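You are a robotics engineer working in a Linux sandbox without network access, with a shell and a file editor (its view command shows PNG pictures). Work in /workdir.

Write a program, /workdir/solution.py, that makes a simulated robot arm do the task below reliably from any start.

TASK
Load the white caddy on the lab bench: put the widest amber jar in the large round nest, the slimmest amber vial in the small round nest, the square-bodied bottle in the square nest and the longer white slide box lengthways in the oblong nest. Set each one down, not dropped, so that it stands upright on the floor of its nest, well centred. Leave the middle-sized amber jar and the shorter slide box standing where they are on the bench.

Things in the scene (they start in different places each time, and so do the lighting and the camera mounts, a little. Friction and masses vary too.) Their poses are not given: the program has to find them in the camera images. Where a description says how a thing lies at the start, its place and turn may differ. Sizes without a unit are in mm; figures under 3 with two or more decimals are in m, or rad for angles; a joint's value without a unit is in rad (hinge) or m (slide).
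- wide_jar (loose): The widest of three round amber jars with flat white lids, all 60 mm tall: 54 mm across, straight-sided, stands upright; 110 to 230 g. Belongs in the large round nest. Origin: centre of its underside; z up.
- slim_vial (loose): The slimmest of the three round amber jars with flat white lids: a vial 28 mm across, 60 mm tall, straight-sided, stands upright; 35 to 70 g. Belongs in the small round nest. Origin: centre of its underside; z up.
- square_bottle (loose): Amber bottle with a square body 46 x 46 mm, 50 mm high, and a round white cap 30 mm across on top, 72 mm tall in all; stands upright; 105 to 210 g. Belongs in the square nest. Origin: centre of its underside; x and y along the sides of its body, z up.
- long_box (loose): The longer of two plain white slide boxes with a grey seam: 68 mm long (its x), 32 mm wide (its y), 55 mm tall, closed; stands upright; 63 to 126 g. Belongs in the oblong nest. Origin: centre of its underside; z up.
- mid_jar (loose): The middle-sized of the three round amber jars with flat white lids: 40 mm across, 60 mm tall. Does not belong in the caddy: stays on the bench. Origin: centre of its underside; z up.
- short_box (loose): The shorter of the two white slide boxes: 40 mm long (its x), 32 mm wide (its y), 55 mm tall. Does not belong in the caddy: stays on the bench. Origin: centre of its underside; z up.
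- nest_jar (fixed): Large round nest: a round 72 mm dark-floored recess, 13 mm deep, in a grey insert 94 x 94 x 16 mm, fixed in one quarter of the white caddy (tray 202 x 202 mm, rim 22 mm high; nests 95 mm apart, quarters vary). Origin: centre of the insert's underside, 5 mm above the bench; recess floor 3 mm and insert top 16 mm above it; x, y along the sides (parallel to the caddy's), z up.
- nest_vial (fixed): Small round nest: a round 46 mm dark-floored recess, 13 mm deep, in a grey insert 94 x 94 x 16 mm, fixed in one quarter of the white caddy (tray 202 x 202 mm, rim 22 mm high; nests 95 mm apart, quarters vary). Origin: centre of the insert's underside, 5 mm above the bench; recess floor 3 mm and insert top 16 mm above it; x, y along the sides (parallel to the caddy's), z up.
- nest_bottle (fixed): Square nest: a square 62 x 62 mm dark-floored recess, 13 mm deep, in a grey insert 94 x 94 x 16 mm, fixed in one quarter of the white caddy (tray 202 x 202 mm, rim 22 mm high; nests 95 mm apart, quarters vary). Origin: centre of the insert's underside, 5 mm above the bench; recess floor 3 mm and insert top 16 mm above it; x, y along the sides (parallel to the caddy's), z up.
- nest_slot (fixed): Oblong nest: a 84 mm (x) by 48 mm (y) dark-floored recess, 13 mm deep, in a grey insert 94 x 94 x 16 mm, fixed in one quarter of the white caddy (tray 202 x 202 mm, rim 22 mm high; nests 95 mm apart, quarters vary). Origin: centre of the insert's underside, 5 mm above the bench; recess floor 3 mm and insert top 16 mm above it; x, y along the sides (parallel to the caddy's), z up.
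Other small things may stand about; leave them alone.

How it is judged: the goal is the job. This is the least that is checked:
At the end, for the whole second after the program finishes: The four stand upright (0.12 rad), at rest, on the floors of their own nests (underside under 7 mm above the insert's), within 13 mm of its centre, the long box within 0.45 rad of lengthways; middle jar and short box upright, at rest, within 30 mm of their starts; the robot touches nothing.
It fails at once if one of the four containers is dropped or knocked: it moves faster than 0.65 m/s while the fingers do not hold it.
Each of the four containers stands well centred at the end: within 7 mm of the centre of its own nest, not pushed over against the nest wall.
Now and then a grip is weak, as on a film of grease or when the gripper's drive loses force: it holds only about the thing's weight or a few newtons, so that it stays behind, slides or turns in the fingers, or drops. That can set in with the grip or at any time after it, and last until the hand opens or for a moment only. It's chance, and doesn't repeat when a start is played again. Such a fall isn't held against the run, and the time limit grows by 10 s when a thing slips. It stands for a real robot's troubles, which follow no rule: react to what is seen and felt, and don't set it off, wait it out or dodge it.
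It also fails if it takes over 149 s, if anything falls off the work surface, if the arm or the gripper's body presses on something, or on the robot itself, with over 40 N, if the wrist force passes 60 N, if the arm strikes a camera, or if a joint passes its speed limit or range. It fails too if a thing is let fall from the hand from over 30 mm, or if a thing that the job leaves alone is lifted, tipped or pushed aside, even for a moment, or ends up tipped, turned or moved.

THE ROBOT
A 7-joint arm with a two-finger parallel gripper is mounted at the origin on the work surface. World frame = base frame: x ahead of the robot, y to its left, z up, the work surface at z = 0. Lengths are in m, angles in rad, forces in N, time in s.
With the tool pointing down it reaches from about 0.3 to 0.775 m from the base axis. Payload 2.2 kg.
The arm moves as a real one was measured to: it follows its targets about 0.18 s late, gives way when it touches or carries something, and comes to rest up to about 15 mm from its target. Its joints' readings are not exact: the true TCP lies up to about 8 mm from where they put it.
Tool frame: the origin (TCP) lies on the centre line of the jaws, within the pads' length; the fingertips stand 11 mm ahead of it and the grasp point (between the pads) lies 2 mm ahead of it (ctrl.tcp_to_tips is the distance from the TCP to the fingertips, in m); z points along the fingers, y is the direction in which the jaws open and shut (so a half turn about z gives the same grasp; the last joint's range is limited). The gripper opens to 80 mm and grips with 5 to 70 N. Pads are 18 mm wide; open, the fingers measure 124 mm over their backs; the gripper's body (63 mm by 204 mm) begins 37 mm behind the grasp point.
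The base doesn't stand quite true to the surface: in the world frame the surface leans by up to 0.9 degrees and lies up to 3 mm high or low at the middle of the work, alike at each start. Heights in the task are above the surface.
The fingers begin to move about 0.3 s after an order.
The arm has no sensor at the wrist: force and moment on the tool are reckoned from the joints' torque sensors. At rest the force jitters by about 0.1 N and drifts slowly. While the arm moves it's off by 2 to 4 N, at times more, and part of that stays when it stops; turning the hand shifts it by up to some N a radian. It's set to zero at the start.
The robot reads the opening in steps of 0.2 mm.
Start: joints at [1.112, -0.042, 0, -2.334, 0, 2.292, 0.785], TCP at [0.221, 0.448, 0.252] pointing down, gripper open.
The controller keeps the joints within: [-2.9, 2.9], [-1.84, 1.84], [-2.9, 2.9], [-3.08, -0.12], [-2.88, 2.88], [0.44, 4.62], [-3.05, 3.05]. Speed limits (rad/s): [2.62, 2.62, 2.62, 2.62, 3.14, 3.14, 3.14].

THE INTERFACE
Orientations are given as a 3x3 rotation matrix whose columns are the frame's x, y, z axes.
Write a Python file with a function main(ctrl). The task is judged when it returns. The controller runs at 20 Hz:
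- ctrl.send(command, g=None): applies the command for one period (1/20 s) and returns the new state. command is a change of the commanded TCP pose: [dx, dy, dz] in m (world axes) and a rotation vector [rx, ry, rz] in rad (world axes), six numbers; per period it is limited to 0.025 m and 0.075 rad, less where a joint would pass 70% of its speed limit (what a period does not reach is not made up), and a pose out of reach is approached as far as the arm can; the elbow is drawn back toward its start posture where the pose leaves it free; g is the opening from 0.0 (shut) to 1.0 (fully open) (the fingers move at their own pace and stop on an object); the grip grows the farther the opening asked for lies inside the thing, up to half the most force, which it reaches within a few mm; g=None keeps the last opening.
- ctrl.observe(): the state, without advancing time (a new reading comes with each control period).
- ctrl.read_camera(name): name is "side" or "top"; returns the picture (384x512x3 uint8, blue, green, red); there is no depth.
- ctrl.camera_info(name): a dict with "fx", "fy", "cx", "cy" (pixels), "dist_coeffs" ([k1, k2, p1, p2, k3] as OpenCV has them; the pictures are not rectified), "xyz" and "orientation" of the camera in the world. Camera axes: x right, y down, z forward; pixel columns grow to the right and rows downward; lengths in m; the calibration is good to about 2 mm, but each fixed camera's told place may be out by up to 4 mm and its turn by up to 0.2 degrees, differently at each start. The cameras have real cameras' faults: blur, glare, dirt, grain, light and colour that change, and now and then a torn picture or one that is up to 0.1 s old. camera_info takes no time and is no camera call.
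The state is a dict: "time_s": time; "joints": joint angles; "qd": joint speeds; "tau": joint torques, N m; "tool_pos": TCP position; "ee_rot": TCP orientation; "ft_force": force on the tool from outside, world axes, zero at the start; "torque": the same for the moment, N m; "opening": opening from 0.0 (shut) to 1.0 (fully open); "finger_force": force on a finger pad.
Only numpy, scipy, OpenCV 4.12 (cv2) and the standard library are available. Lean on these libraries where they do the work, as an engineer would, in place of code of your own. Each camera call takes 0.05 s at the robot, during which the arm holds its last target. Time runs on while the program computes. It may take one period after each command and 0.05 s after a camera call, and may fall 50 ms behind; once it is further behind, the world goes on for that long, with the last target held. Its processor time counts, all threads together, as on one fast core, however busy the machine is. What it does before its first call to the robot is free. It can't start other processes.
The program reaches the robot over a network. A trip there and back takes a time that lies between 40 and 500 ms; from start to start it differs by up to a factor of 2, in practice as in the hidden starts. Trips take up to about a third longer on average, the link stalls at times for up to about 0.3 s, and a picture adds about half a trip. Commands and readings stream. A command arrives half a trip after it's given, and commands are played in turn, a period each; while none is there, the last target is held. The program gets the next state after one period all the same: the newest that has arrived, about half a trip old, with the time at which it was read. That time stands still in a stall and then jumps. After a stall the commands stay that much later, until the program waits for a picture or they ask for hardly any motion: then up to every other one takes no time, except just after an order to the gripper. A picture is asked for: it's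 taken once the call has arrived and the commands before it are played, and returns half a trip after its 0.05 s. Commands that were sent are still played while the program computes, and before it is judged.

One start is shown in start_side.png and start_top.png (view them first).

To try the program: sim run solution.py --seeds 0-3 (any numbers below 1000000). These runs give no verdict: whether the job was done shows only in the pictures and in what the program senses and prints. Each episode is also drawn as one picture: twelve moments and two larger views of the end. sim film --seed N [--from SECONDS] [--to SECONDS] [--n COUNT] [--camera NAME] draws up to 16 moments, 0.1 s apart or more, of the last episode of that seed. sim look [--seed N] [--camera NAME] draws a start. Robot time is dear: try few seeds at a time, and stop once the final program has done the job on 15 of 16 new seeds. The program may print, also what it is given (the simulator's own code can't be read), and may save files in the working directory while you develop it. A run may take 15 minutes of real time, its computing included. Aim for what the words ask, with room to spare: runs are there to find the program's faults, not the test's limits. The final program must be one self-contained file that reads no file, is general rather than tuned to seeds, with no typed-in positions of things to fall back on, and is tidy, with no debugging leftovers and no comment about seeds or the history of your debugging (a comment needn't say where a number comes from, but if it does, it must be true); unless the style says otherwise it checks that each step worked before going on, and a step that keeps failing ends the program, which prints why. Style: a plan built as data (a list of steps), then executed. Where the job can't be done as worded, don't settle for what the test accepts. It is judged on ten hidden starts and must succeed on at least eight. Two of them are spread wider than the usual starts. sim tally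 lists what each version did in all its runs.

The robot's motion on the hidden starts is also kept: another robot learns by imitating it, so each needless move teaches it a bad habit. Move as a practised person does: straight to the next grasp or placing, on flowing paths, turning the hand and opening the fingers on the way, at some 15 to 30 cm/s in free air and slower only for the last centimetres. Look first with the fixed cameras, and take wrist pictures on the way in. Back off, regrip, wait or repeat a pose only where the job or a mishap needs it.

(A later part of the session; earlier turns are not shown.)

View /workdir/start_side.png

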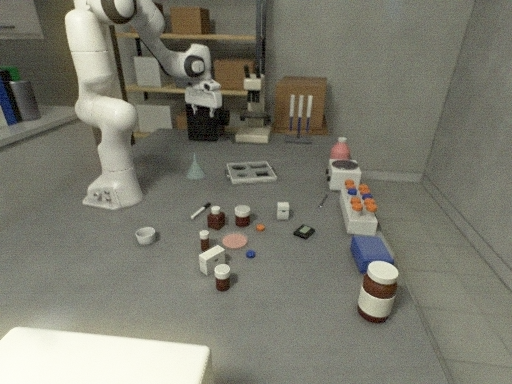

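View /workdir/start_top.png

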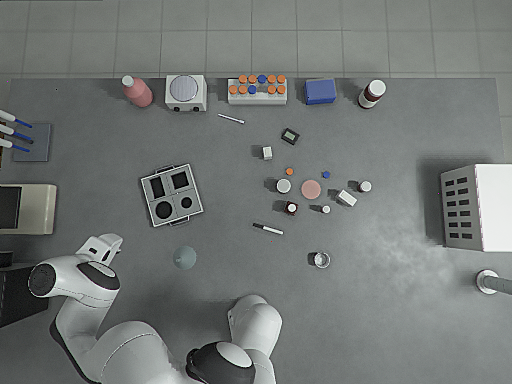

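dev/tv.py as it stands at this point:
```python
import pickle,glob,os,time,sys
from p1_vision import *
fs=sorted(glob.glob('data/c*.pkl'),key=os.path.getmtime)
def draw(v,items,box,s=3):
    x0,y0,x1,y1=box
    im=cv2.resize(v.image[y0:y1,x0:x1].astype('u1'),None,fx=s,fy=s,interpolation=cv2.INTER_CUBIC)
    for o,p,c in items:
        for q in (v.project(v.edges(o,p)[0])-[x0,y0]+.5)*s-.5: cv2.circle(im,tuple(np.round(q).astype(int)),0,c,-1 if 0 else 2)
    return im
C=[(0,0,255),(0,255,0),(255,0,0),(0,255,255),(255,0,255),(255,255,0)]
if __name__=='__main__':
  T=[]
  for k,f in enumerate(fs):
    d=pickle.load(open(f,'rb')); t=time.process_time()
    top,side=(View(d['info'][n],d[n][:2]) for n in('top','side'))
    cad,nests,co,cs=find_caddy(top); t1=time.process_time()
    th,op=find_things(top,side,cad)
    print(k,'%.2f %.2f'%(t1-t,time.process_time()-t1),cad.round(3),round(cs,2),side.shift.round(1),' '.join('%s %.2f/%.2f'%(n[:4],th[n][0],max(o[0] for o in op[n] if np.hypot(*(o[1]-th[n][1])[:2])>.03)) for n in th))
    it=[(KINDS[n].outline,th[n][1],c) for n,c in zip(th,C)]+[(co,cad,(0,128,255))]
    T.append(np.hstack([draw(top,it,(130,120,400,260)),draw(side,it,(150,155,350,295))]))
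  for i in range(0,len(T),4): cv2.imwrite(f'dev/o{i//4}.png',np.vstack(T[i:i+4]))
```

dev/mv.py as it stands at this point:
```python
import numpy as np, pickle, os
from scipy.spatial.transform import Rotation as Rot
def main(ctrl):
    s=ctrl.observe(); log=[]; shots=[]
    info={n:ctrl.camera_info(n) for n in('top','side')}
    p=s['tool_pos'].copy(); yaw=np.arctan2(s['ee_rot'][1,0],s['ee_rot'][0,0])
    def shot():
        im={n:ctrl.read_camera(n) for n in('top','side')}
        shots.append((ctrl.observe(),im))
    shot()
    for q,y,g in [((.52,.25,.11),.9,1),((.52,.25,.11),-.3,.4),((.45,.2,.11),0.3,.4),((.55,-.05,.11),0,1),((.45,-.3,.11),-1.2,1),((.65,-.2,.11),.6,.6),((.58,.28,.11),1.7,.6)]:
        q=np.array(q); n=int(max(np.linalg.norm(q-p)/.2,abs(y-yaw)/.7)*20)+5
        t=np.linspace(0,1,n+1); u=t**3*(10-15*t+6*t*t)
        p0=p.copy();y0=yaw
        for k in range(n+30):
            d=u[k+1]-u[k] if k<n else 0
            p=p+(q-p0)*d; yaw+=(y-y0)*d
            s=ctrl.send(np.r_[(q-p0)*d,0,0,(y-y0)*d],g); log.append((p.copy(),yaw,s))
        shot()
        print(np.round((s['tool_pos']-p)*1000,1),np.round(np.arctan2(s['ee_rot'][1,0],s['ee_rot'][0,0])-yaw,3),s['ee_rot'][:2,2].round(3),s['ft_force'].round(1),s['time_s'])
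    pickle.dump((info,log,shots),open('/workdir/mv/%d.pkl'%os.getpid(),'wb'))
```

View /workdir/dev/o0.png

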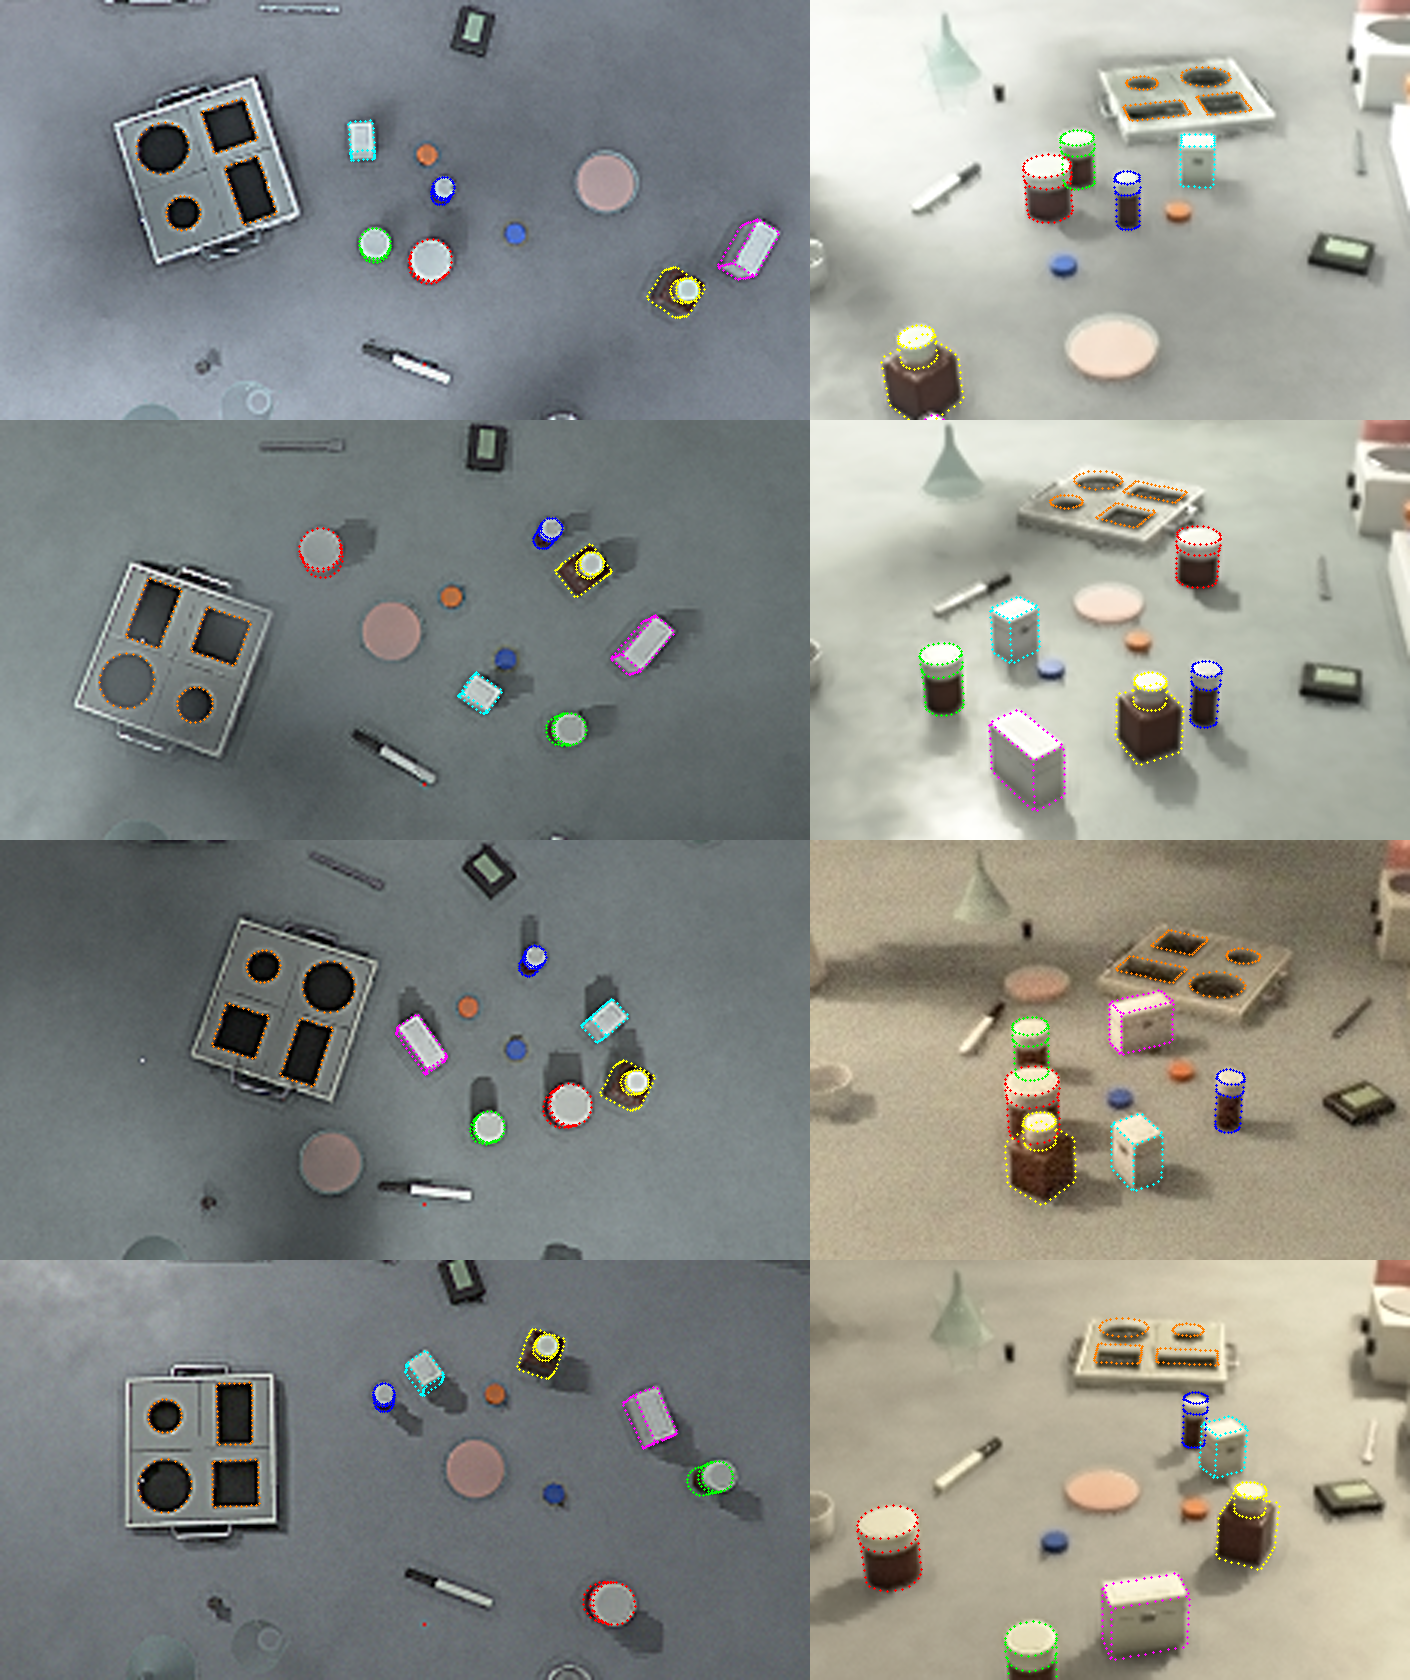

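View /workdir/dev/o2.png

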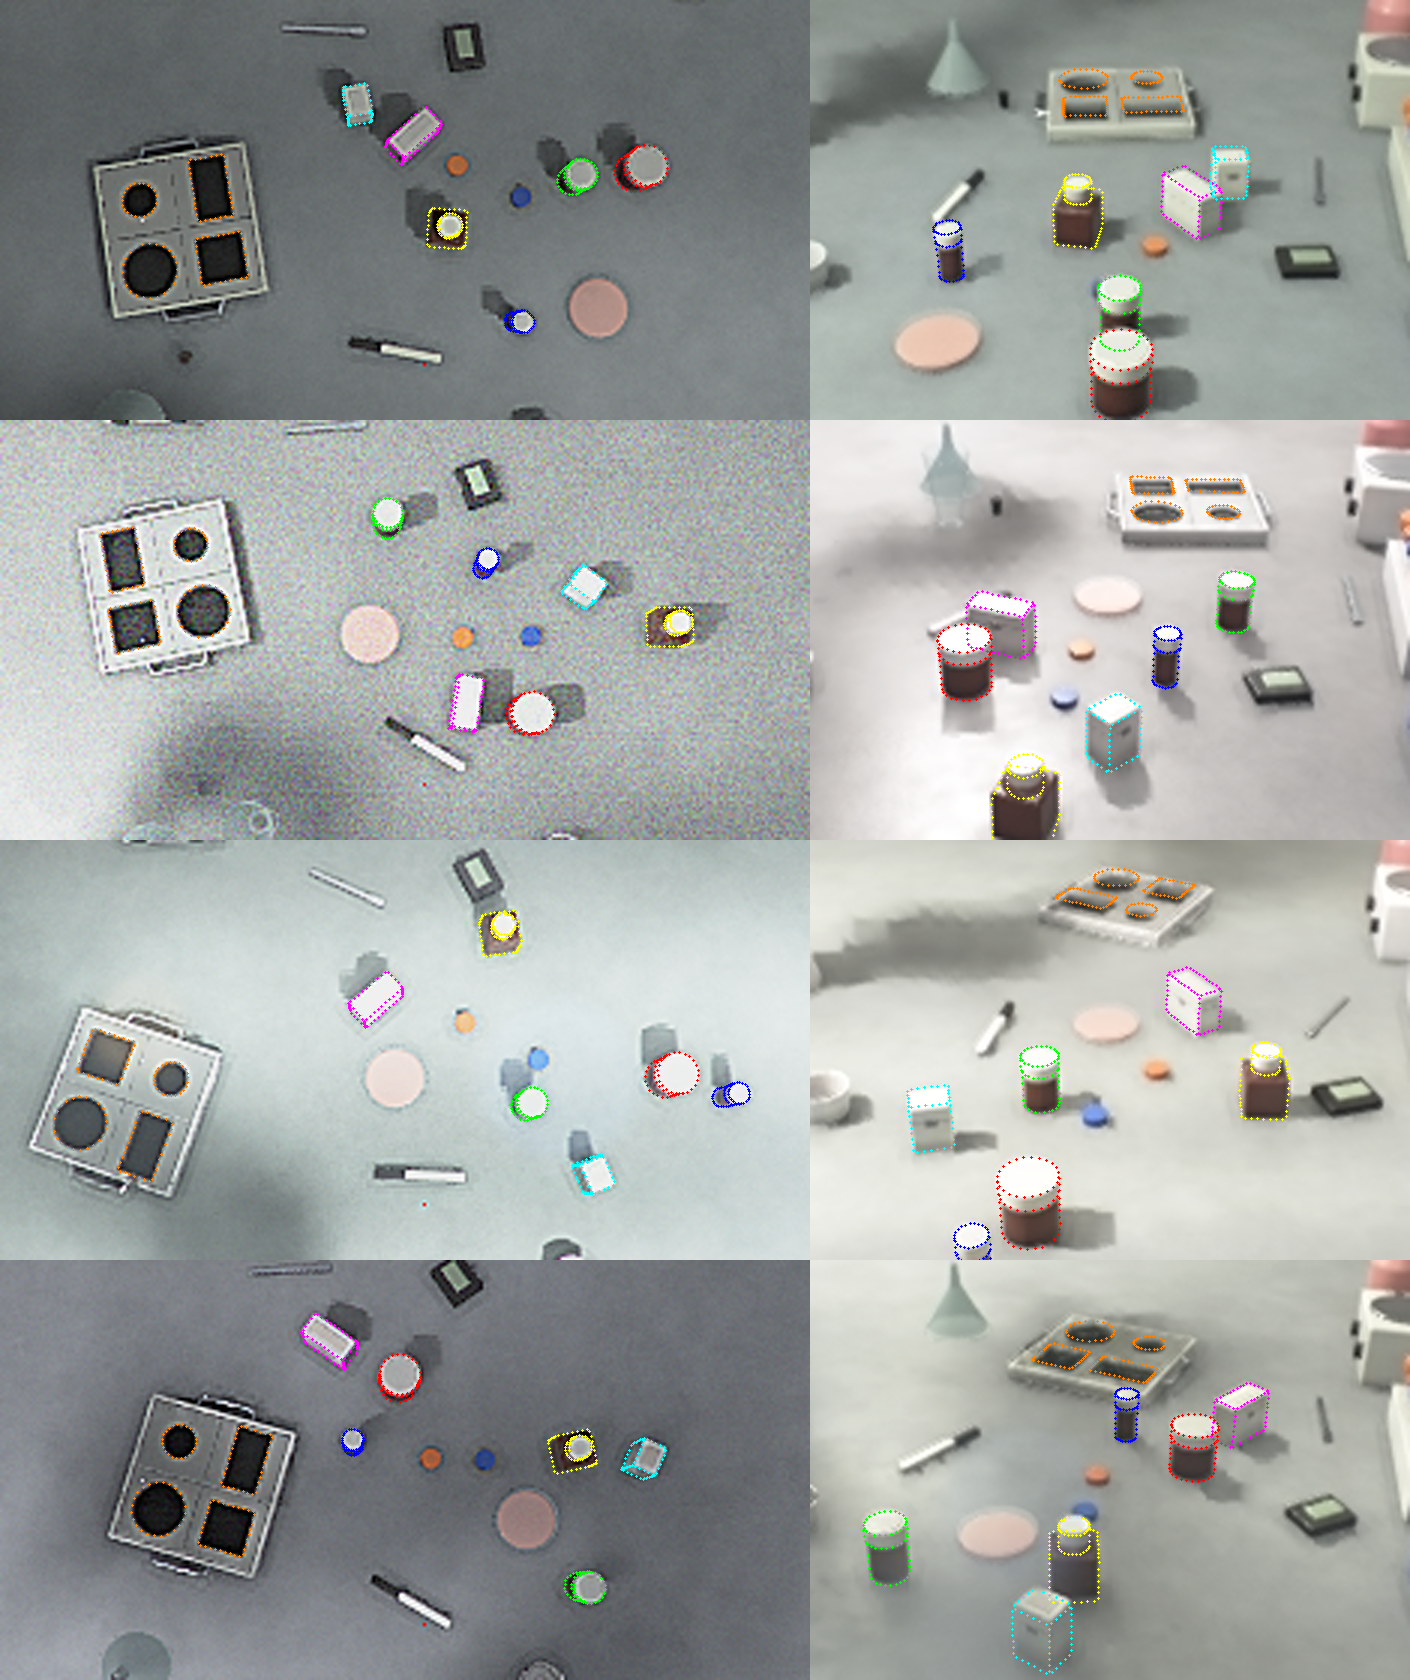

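```bash
cd /workdir; cat > dev/plane.py <<'E'
from tv import *
R=[]
for k,f in enumerate(fs):
    d=pickle.load(open(f,'rb'))
    top,side=(View(d['info'][n],d[n]) for n in('top','side'))
    cad,nests,co,cs=find_caddy(top); th,op=find_things(top,side,cad)
    for n,(o,p) in {**{n:(KINDS[n].outline,th[n][1]) for n in th},'caddy':(co,cad)}.items():
        p=refine([(top,1)],o,p,(0,1)); s0=side.shift.copy()
        for _ in range(2): side.shift+=solve_edges(*side.match(o,p,1.5)[1:],[.01,.01])
        sh=side.shift.copy(); side.shift=s0
        P=origin(p)+[0,0,.03]; r=(top.eye-P)/(top.eye-P)[2]
        J=(side.project(P+r*1e-3)-side.project(P))
        R.append((k,list(th).index(n) if n in th else 6,p[0],p[1],sh[1]/J[1],sh[0]-J[0]*sh[1]/J[1]))
R=np.array(R)
for c in range(7): print(c,R[R[:,1]==c,2:].mean(0).round(2),R[R[:,1]==c,4].std().round(2))
for sel in (R[:,1]<6,R[:,1]<7):
  r=R[sel]
  A=np.c_[r[:,2]-.52,r[:,3],r[:,0,None]==np.arange(16)]; s=np.linalg.lstsq(A,r[:,4],rcond=None)[0]; print(s[:2],s[2:].mean(),s[2:].std(),(A@s-r[:,4]).std())
print(R[R[:,1]<6,2:4].min(0),R[R[:,1]<6,2:4].max(0))
E
OPENBLAS_NUM_THREADS=1 python3 dev/plane.py
cat > dev/mv2.py <<'E'
import numpy as np, pickle, os
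def main(ctrl):
    s=ctrl.observe(); log=[]; shots=[]
    info={n:ctrl.camera_info(n) for n in('top','side')}
    rng=np.random.default_rng(int(info['top']['xyz'][0]*1e7))
    p=s['tool_pos'].copy(); yaw=np.arctan2(s['ee_rot'][1,0],s['ee_rot'][0,0])
    def shot():
        im={n:ctrl.read_camera(n) for n in('top',)}
        shots.append((ctrl.observe(),im))
    shot()
    W=[]
    for i in range(5):
        x,y=rng.uniform(.42,.66),(rng.uniform(.1,.32) if i%2==0 else rng.uniform(-.35,0)); a=np.arctan2(y,x)+rng.uniform(-1.2,1.2)
        W+=[((x,y,.17),a),((x,y,.105),a)]
    for q,y in W:
        q=np.array(q); n=int(max(np.linalg.norm(q-p)/.2,abs(y-yaw)/.7)*20)+12
        t=np.linspace(0,1,n+1); u=t**3*(10-15*t+6*t*t)
        p0=p.copy();y0=yaw
        for k in range(n+16):
            d=u[k+1]-u[k] if k<n else 0
            p=p+(q-p0)*d; yaw+=(y-y0)*d
            s=ctrl.send(np.r_[(q-p0)*d,0,0,(y-y0)*d]); log.append((p.copy(),yaw,s))
        shot()
    pickle.dump((info,log,shots),open('/workdir/mv/%d.pkl'%os.getpid(),'wb'))
E
sim run dev/mv2.py --seeds 2-4 | grep ran
cat > dev/disc.py <<'E'
from tv import *
from scipy.optimize import least_squares
DATA=[]
ring=lambda r:np.array(patch((2*r,),0,DARK))
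for f in sorted(glob.glob('mv/*.pkl')):
    info,log,shots=pickle.load(open(f,'rb')); E=[]
    for s,im in shots:
        v=View(info['top'],[im['top']]); best=None
        for h in (.29,):
          for r in np.arange(.028,.038,.001):
            c=s['tool_pos']-h*s['ee_rot'][:,2]
            sc,p=search([(v,1)],ring(r),np.r_[c,0],.03,[0])
            if best is None or sc>best[0]: best=sc,p,r,c
        sc,p,r,c=best; p=refine([(v,1)],ring(r),p,(0,1))
        E.append((s,v.project(p[:3]),v))
        print(f,s['tool_pos'].round(2),round(sc,2),round(r,3),((p[:2]-c[:2])*1000).round(1))
    DATA.append(E)
pickle.dump(DATA,open('dev/disc.pkl','wb'))
E
OPENBLAS_NUM_THREADS=1 python3 dev/disc.py
```

```text
0 [ 0.51 -0.21  3.71 -0.32] 3.26
1 [ 0.45 -0.22  3.75 -0.43] 3.21
2 [ 0.53 -0.23  4.88 -0.39] 3.27
3 [ 0.51 -0.3   4.42 -0.34] 2.98
4 [ 0.55 -0.18  4.49 -0.44] 3.45
5 [ 0.51 -0.23  3.42 -0.35] 3.49
6 [ 0.51  0.22 -0.72 -0.28] 3.38
[ 8.18915563 -7.14035992] 2.552694277610819 2.802058578251664 1.286989751427229
[ 9.37317077 -9.44407854] 1.9506685908842192 2.8491407151956856 1.3897900929960774
[ 0.31667698 -0.52671891] [0.68600484 0.04492135]
seed 2: ran (31.07 s)
seed 3: ran (30.56 s)
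seed 4: ran (28.97 s)
mv/5584.pkl [0.22 0.45 0.25] 0.5 0.028 [ 4.7 -6.3]
mv/5584.pkl [0.51 0.25 0.11] 0.85 0.031 [-6.  -0.7]
mv/5584.pkl [0.51 0.25 0.11] 0.85 0.032 [-6.2 -0.5]
mv/5584.pkl [0.45 0.2  0.1 ] 0.84 0.032 [-4.8  0.1]
mv/5584.pkl [ 0.54 -0.05  0.11] 0.87 0.032 [-7.2  5.5]
mv/5584.pkl [ 0.45 -0.3   0.1 ] 0.84 0.032 [-5.6 10.7]
mv/5584.pkl [ 0.65 -0.2   0.11] 0.77 0.031 [-9.7  8.1]
mv/5584.pkl [0.58 0.28 0.11] 0.82 0.031 [-6.7 -1.9]
mv/5585.pkl [0.22 0.45 0.25] 0.4 0.032 [ 8.  -4.7]
mv/5585.pkl [0.51 0.25 0.11] 0.83 0.032 [ 1.3 -4.4]
mv/5585.pkl [0.51 0.25 0.11] 0.84 0.032 [ 1.  -4.2]
mv/5585.pkl [0.45 0.2  0.1 ] 0.82 0.032 [ 2.  -3.7]
mv/5585.pkl [ 0.54 -0.05  0.11] 0.86 0.032 [-0.1  0.8]
mv/5585.pkl [ 0.45 -0.3   0.1 ] 0.82 0.031 [0.4 5.7]
mv/5585.pkl [ 0.65 -0.2   0.11] 0.83 0.031 [-2.8  2.7]
mv/5585.pkl [0.58 0.28 0.11] 0.84 0.031 [ 0.5 -5.5]
mv/8304.pkl [0.22 0.45 0.25] 0.31 0.028 [11.8 -8.6]
mv/8304.pkl [0.42 0.23 0.17] 0.82 0.032 [ 2.9 -3.6]
mv/8304.pkl [0.42 0.23 0.1 ] 0.79 0.032 [ 2.9 -3.2]
mv/8304.pkl [ 0.46 -0.27  0.17] 0.82 0.032 [2.1 5. ]
mv/8304.pkl [ 0.46 -0.27  0.1 ] 0.81 0.032 [1.6 4.5]
mv/8304.pkl [0.61 0.29 0.17] 0.79 0.031 [-0.1 -4.4]
mv/8304.pkl [0.61 0.28 0.1 ] 0.78 0.031 [-0.3 -4.6]
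mv/8304.pkl [ 0.5  -0.1   0.16] 0.82 0.032 [1.1 2.1]
mv/8304.pkl [ 0.49 -0.1   0.1 ] 0.82 0.032 [1.2 1.8]
mv/8304.pkl [0.44 0.32 0.17] 0.75 0.032 [ 3.2 -4.4]
mv/8304.pkl [0.44 0.31 0.1 ] 0.77 0.032 [ 2.8 -4.6]
mv/8305.pkl [0.22 0.45 0.25] 0.49 0.028 [-0.4 -9.9]
mv/8305.pkl [0.44 0.17 0.17] 0.8 0.032 [-0.8 -5.1]
mv/8305.pkl [0.44 0.17 0.1 ] 0.82 0.032 [-0.7 -5.2]
mv/8305.pkl [ 0.54 -0.01  0.17] 0.85 0.032 [-2.2 -2.1]
mv/8305.pkl [ 0.54 -0.01  0.1 ] 0.83 0.032 [-2.7 -2.4]
mv/8305.pkl [0.56 0.27 0.17] 0.8 0.032 [-2.4 -6.9]
mv/8305.pkl [0.55 0.27 0.1 ] 0.81 0.031 [-2.6 -6.7]
mv/8305.pkl [ 0.52 -0.23  0.17] 0.86 0.032 [-2.   1.9]
mv/8305.pkl [ 0.52 -0.23  0.1 ] 0.83 0.032 [-2.6  1.2]
mv/8305.pkl [0.54 0.27 0.17] 0.79 0.031 [-1.6 -7.4]
mv/8305.pkl [0.54 0.27 0.1 ] 0.82 0.031 [-1.5 -7.4]
mv/8308.pkl [0.22 0.45 0.25] 0.45 0.028 [  7.4 -12.8]
mv/8308.pkl [0.53 0.3  0.17] 0.8 0.032 [-4.4 -8.6]
mv/8308.pkl [0.53 0.3  0.1 ] 0.81 0.031 [-5.4 -8.7]
mv/8308.pkl [ 0.64 -0.07  0.17] 0.78 0.032 [-9.1 -1.4]
mv/8308.pkl [ 0.64 -0.07  0.1 ] 0.77 0.031 [-9.9 -1.5]
mv/8308.pkl [0.64 0.17 0.17] 0.81 0.031 [-7.9 -7.1]
mv/8308.pkl [0.64 0.17 0.1 ] 0.78 0.031 [-8.6 -6.8]
mv/8308.pkl [ 0.59 -0.24  0.17] 0.84 0.031 [-9.1  2.4]
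mv/8308.pkl [ 0.59 -0.24  0.1 ] 0.83 0.031 [-9.6  2.2]
mv/8308.pkl [0.55 0.28 0.17] 0.83 0.031 [-5.6 -8.7]
mv/8308.pkl [0.55 0.28 0.1 ] 0.81 0.031 [-5.9 -8.4]
```

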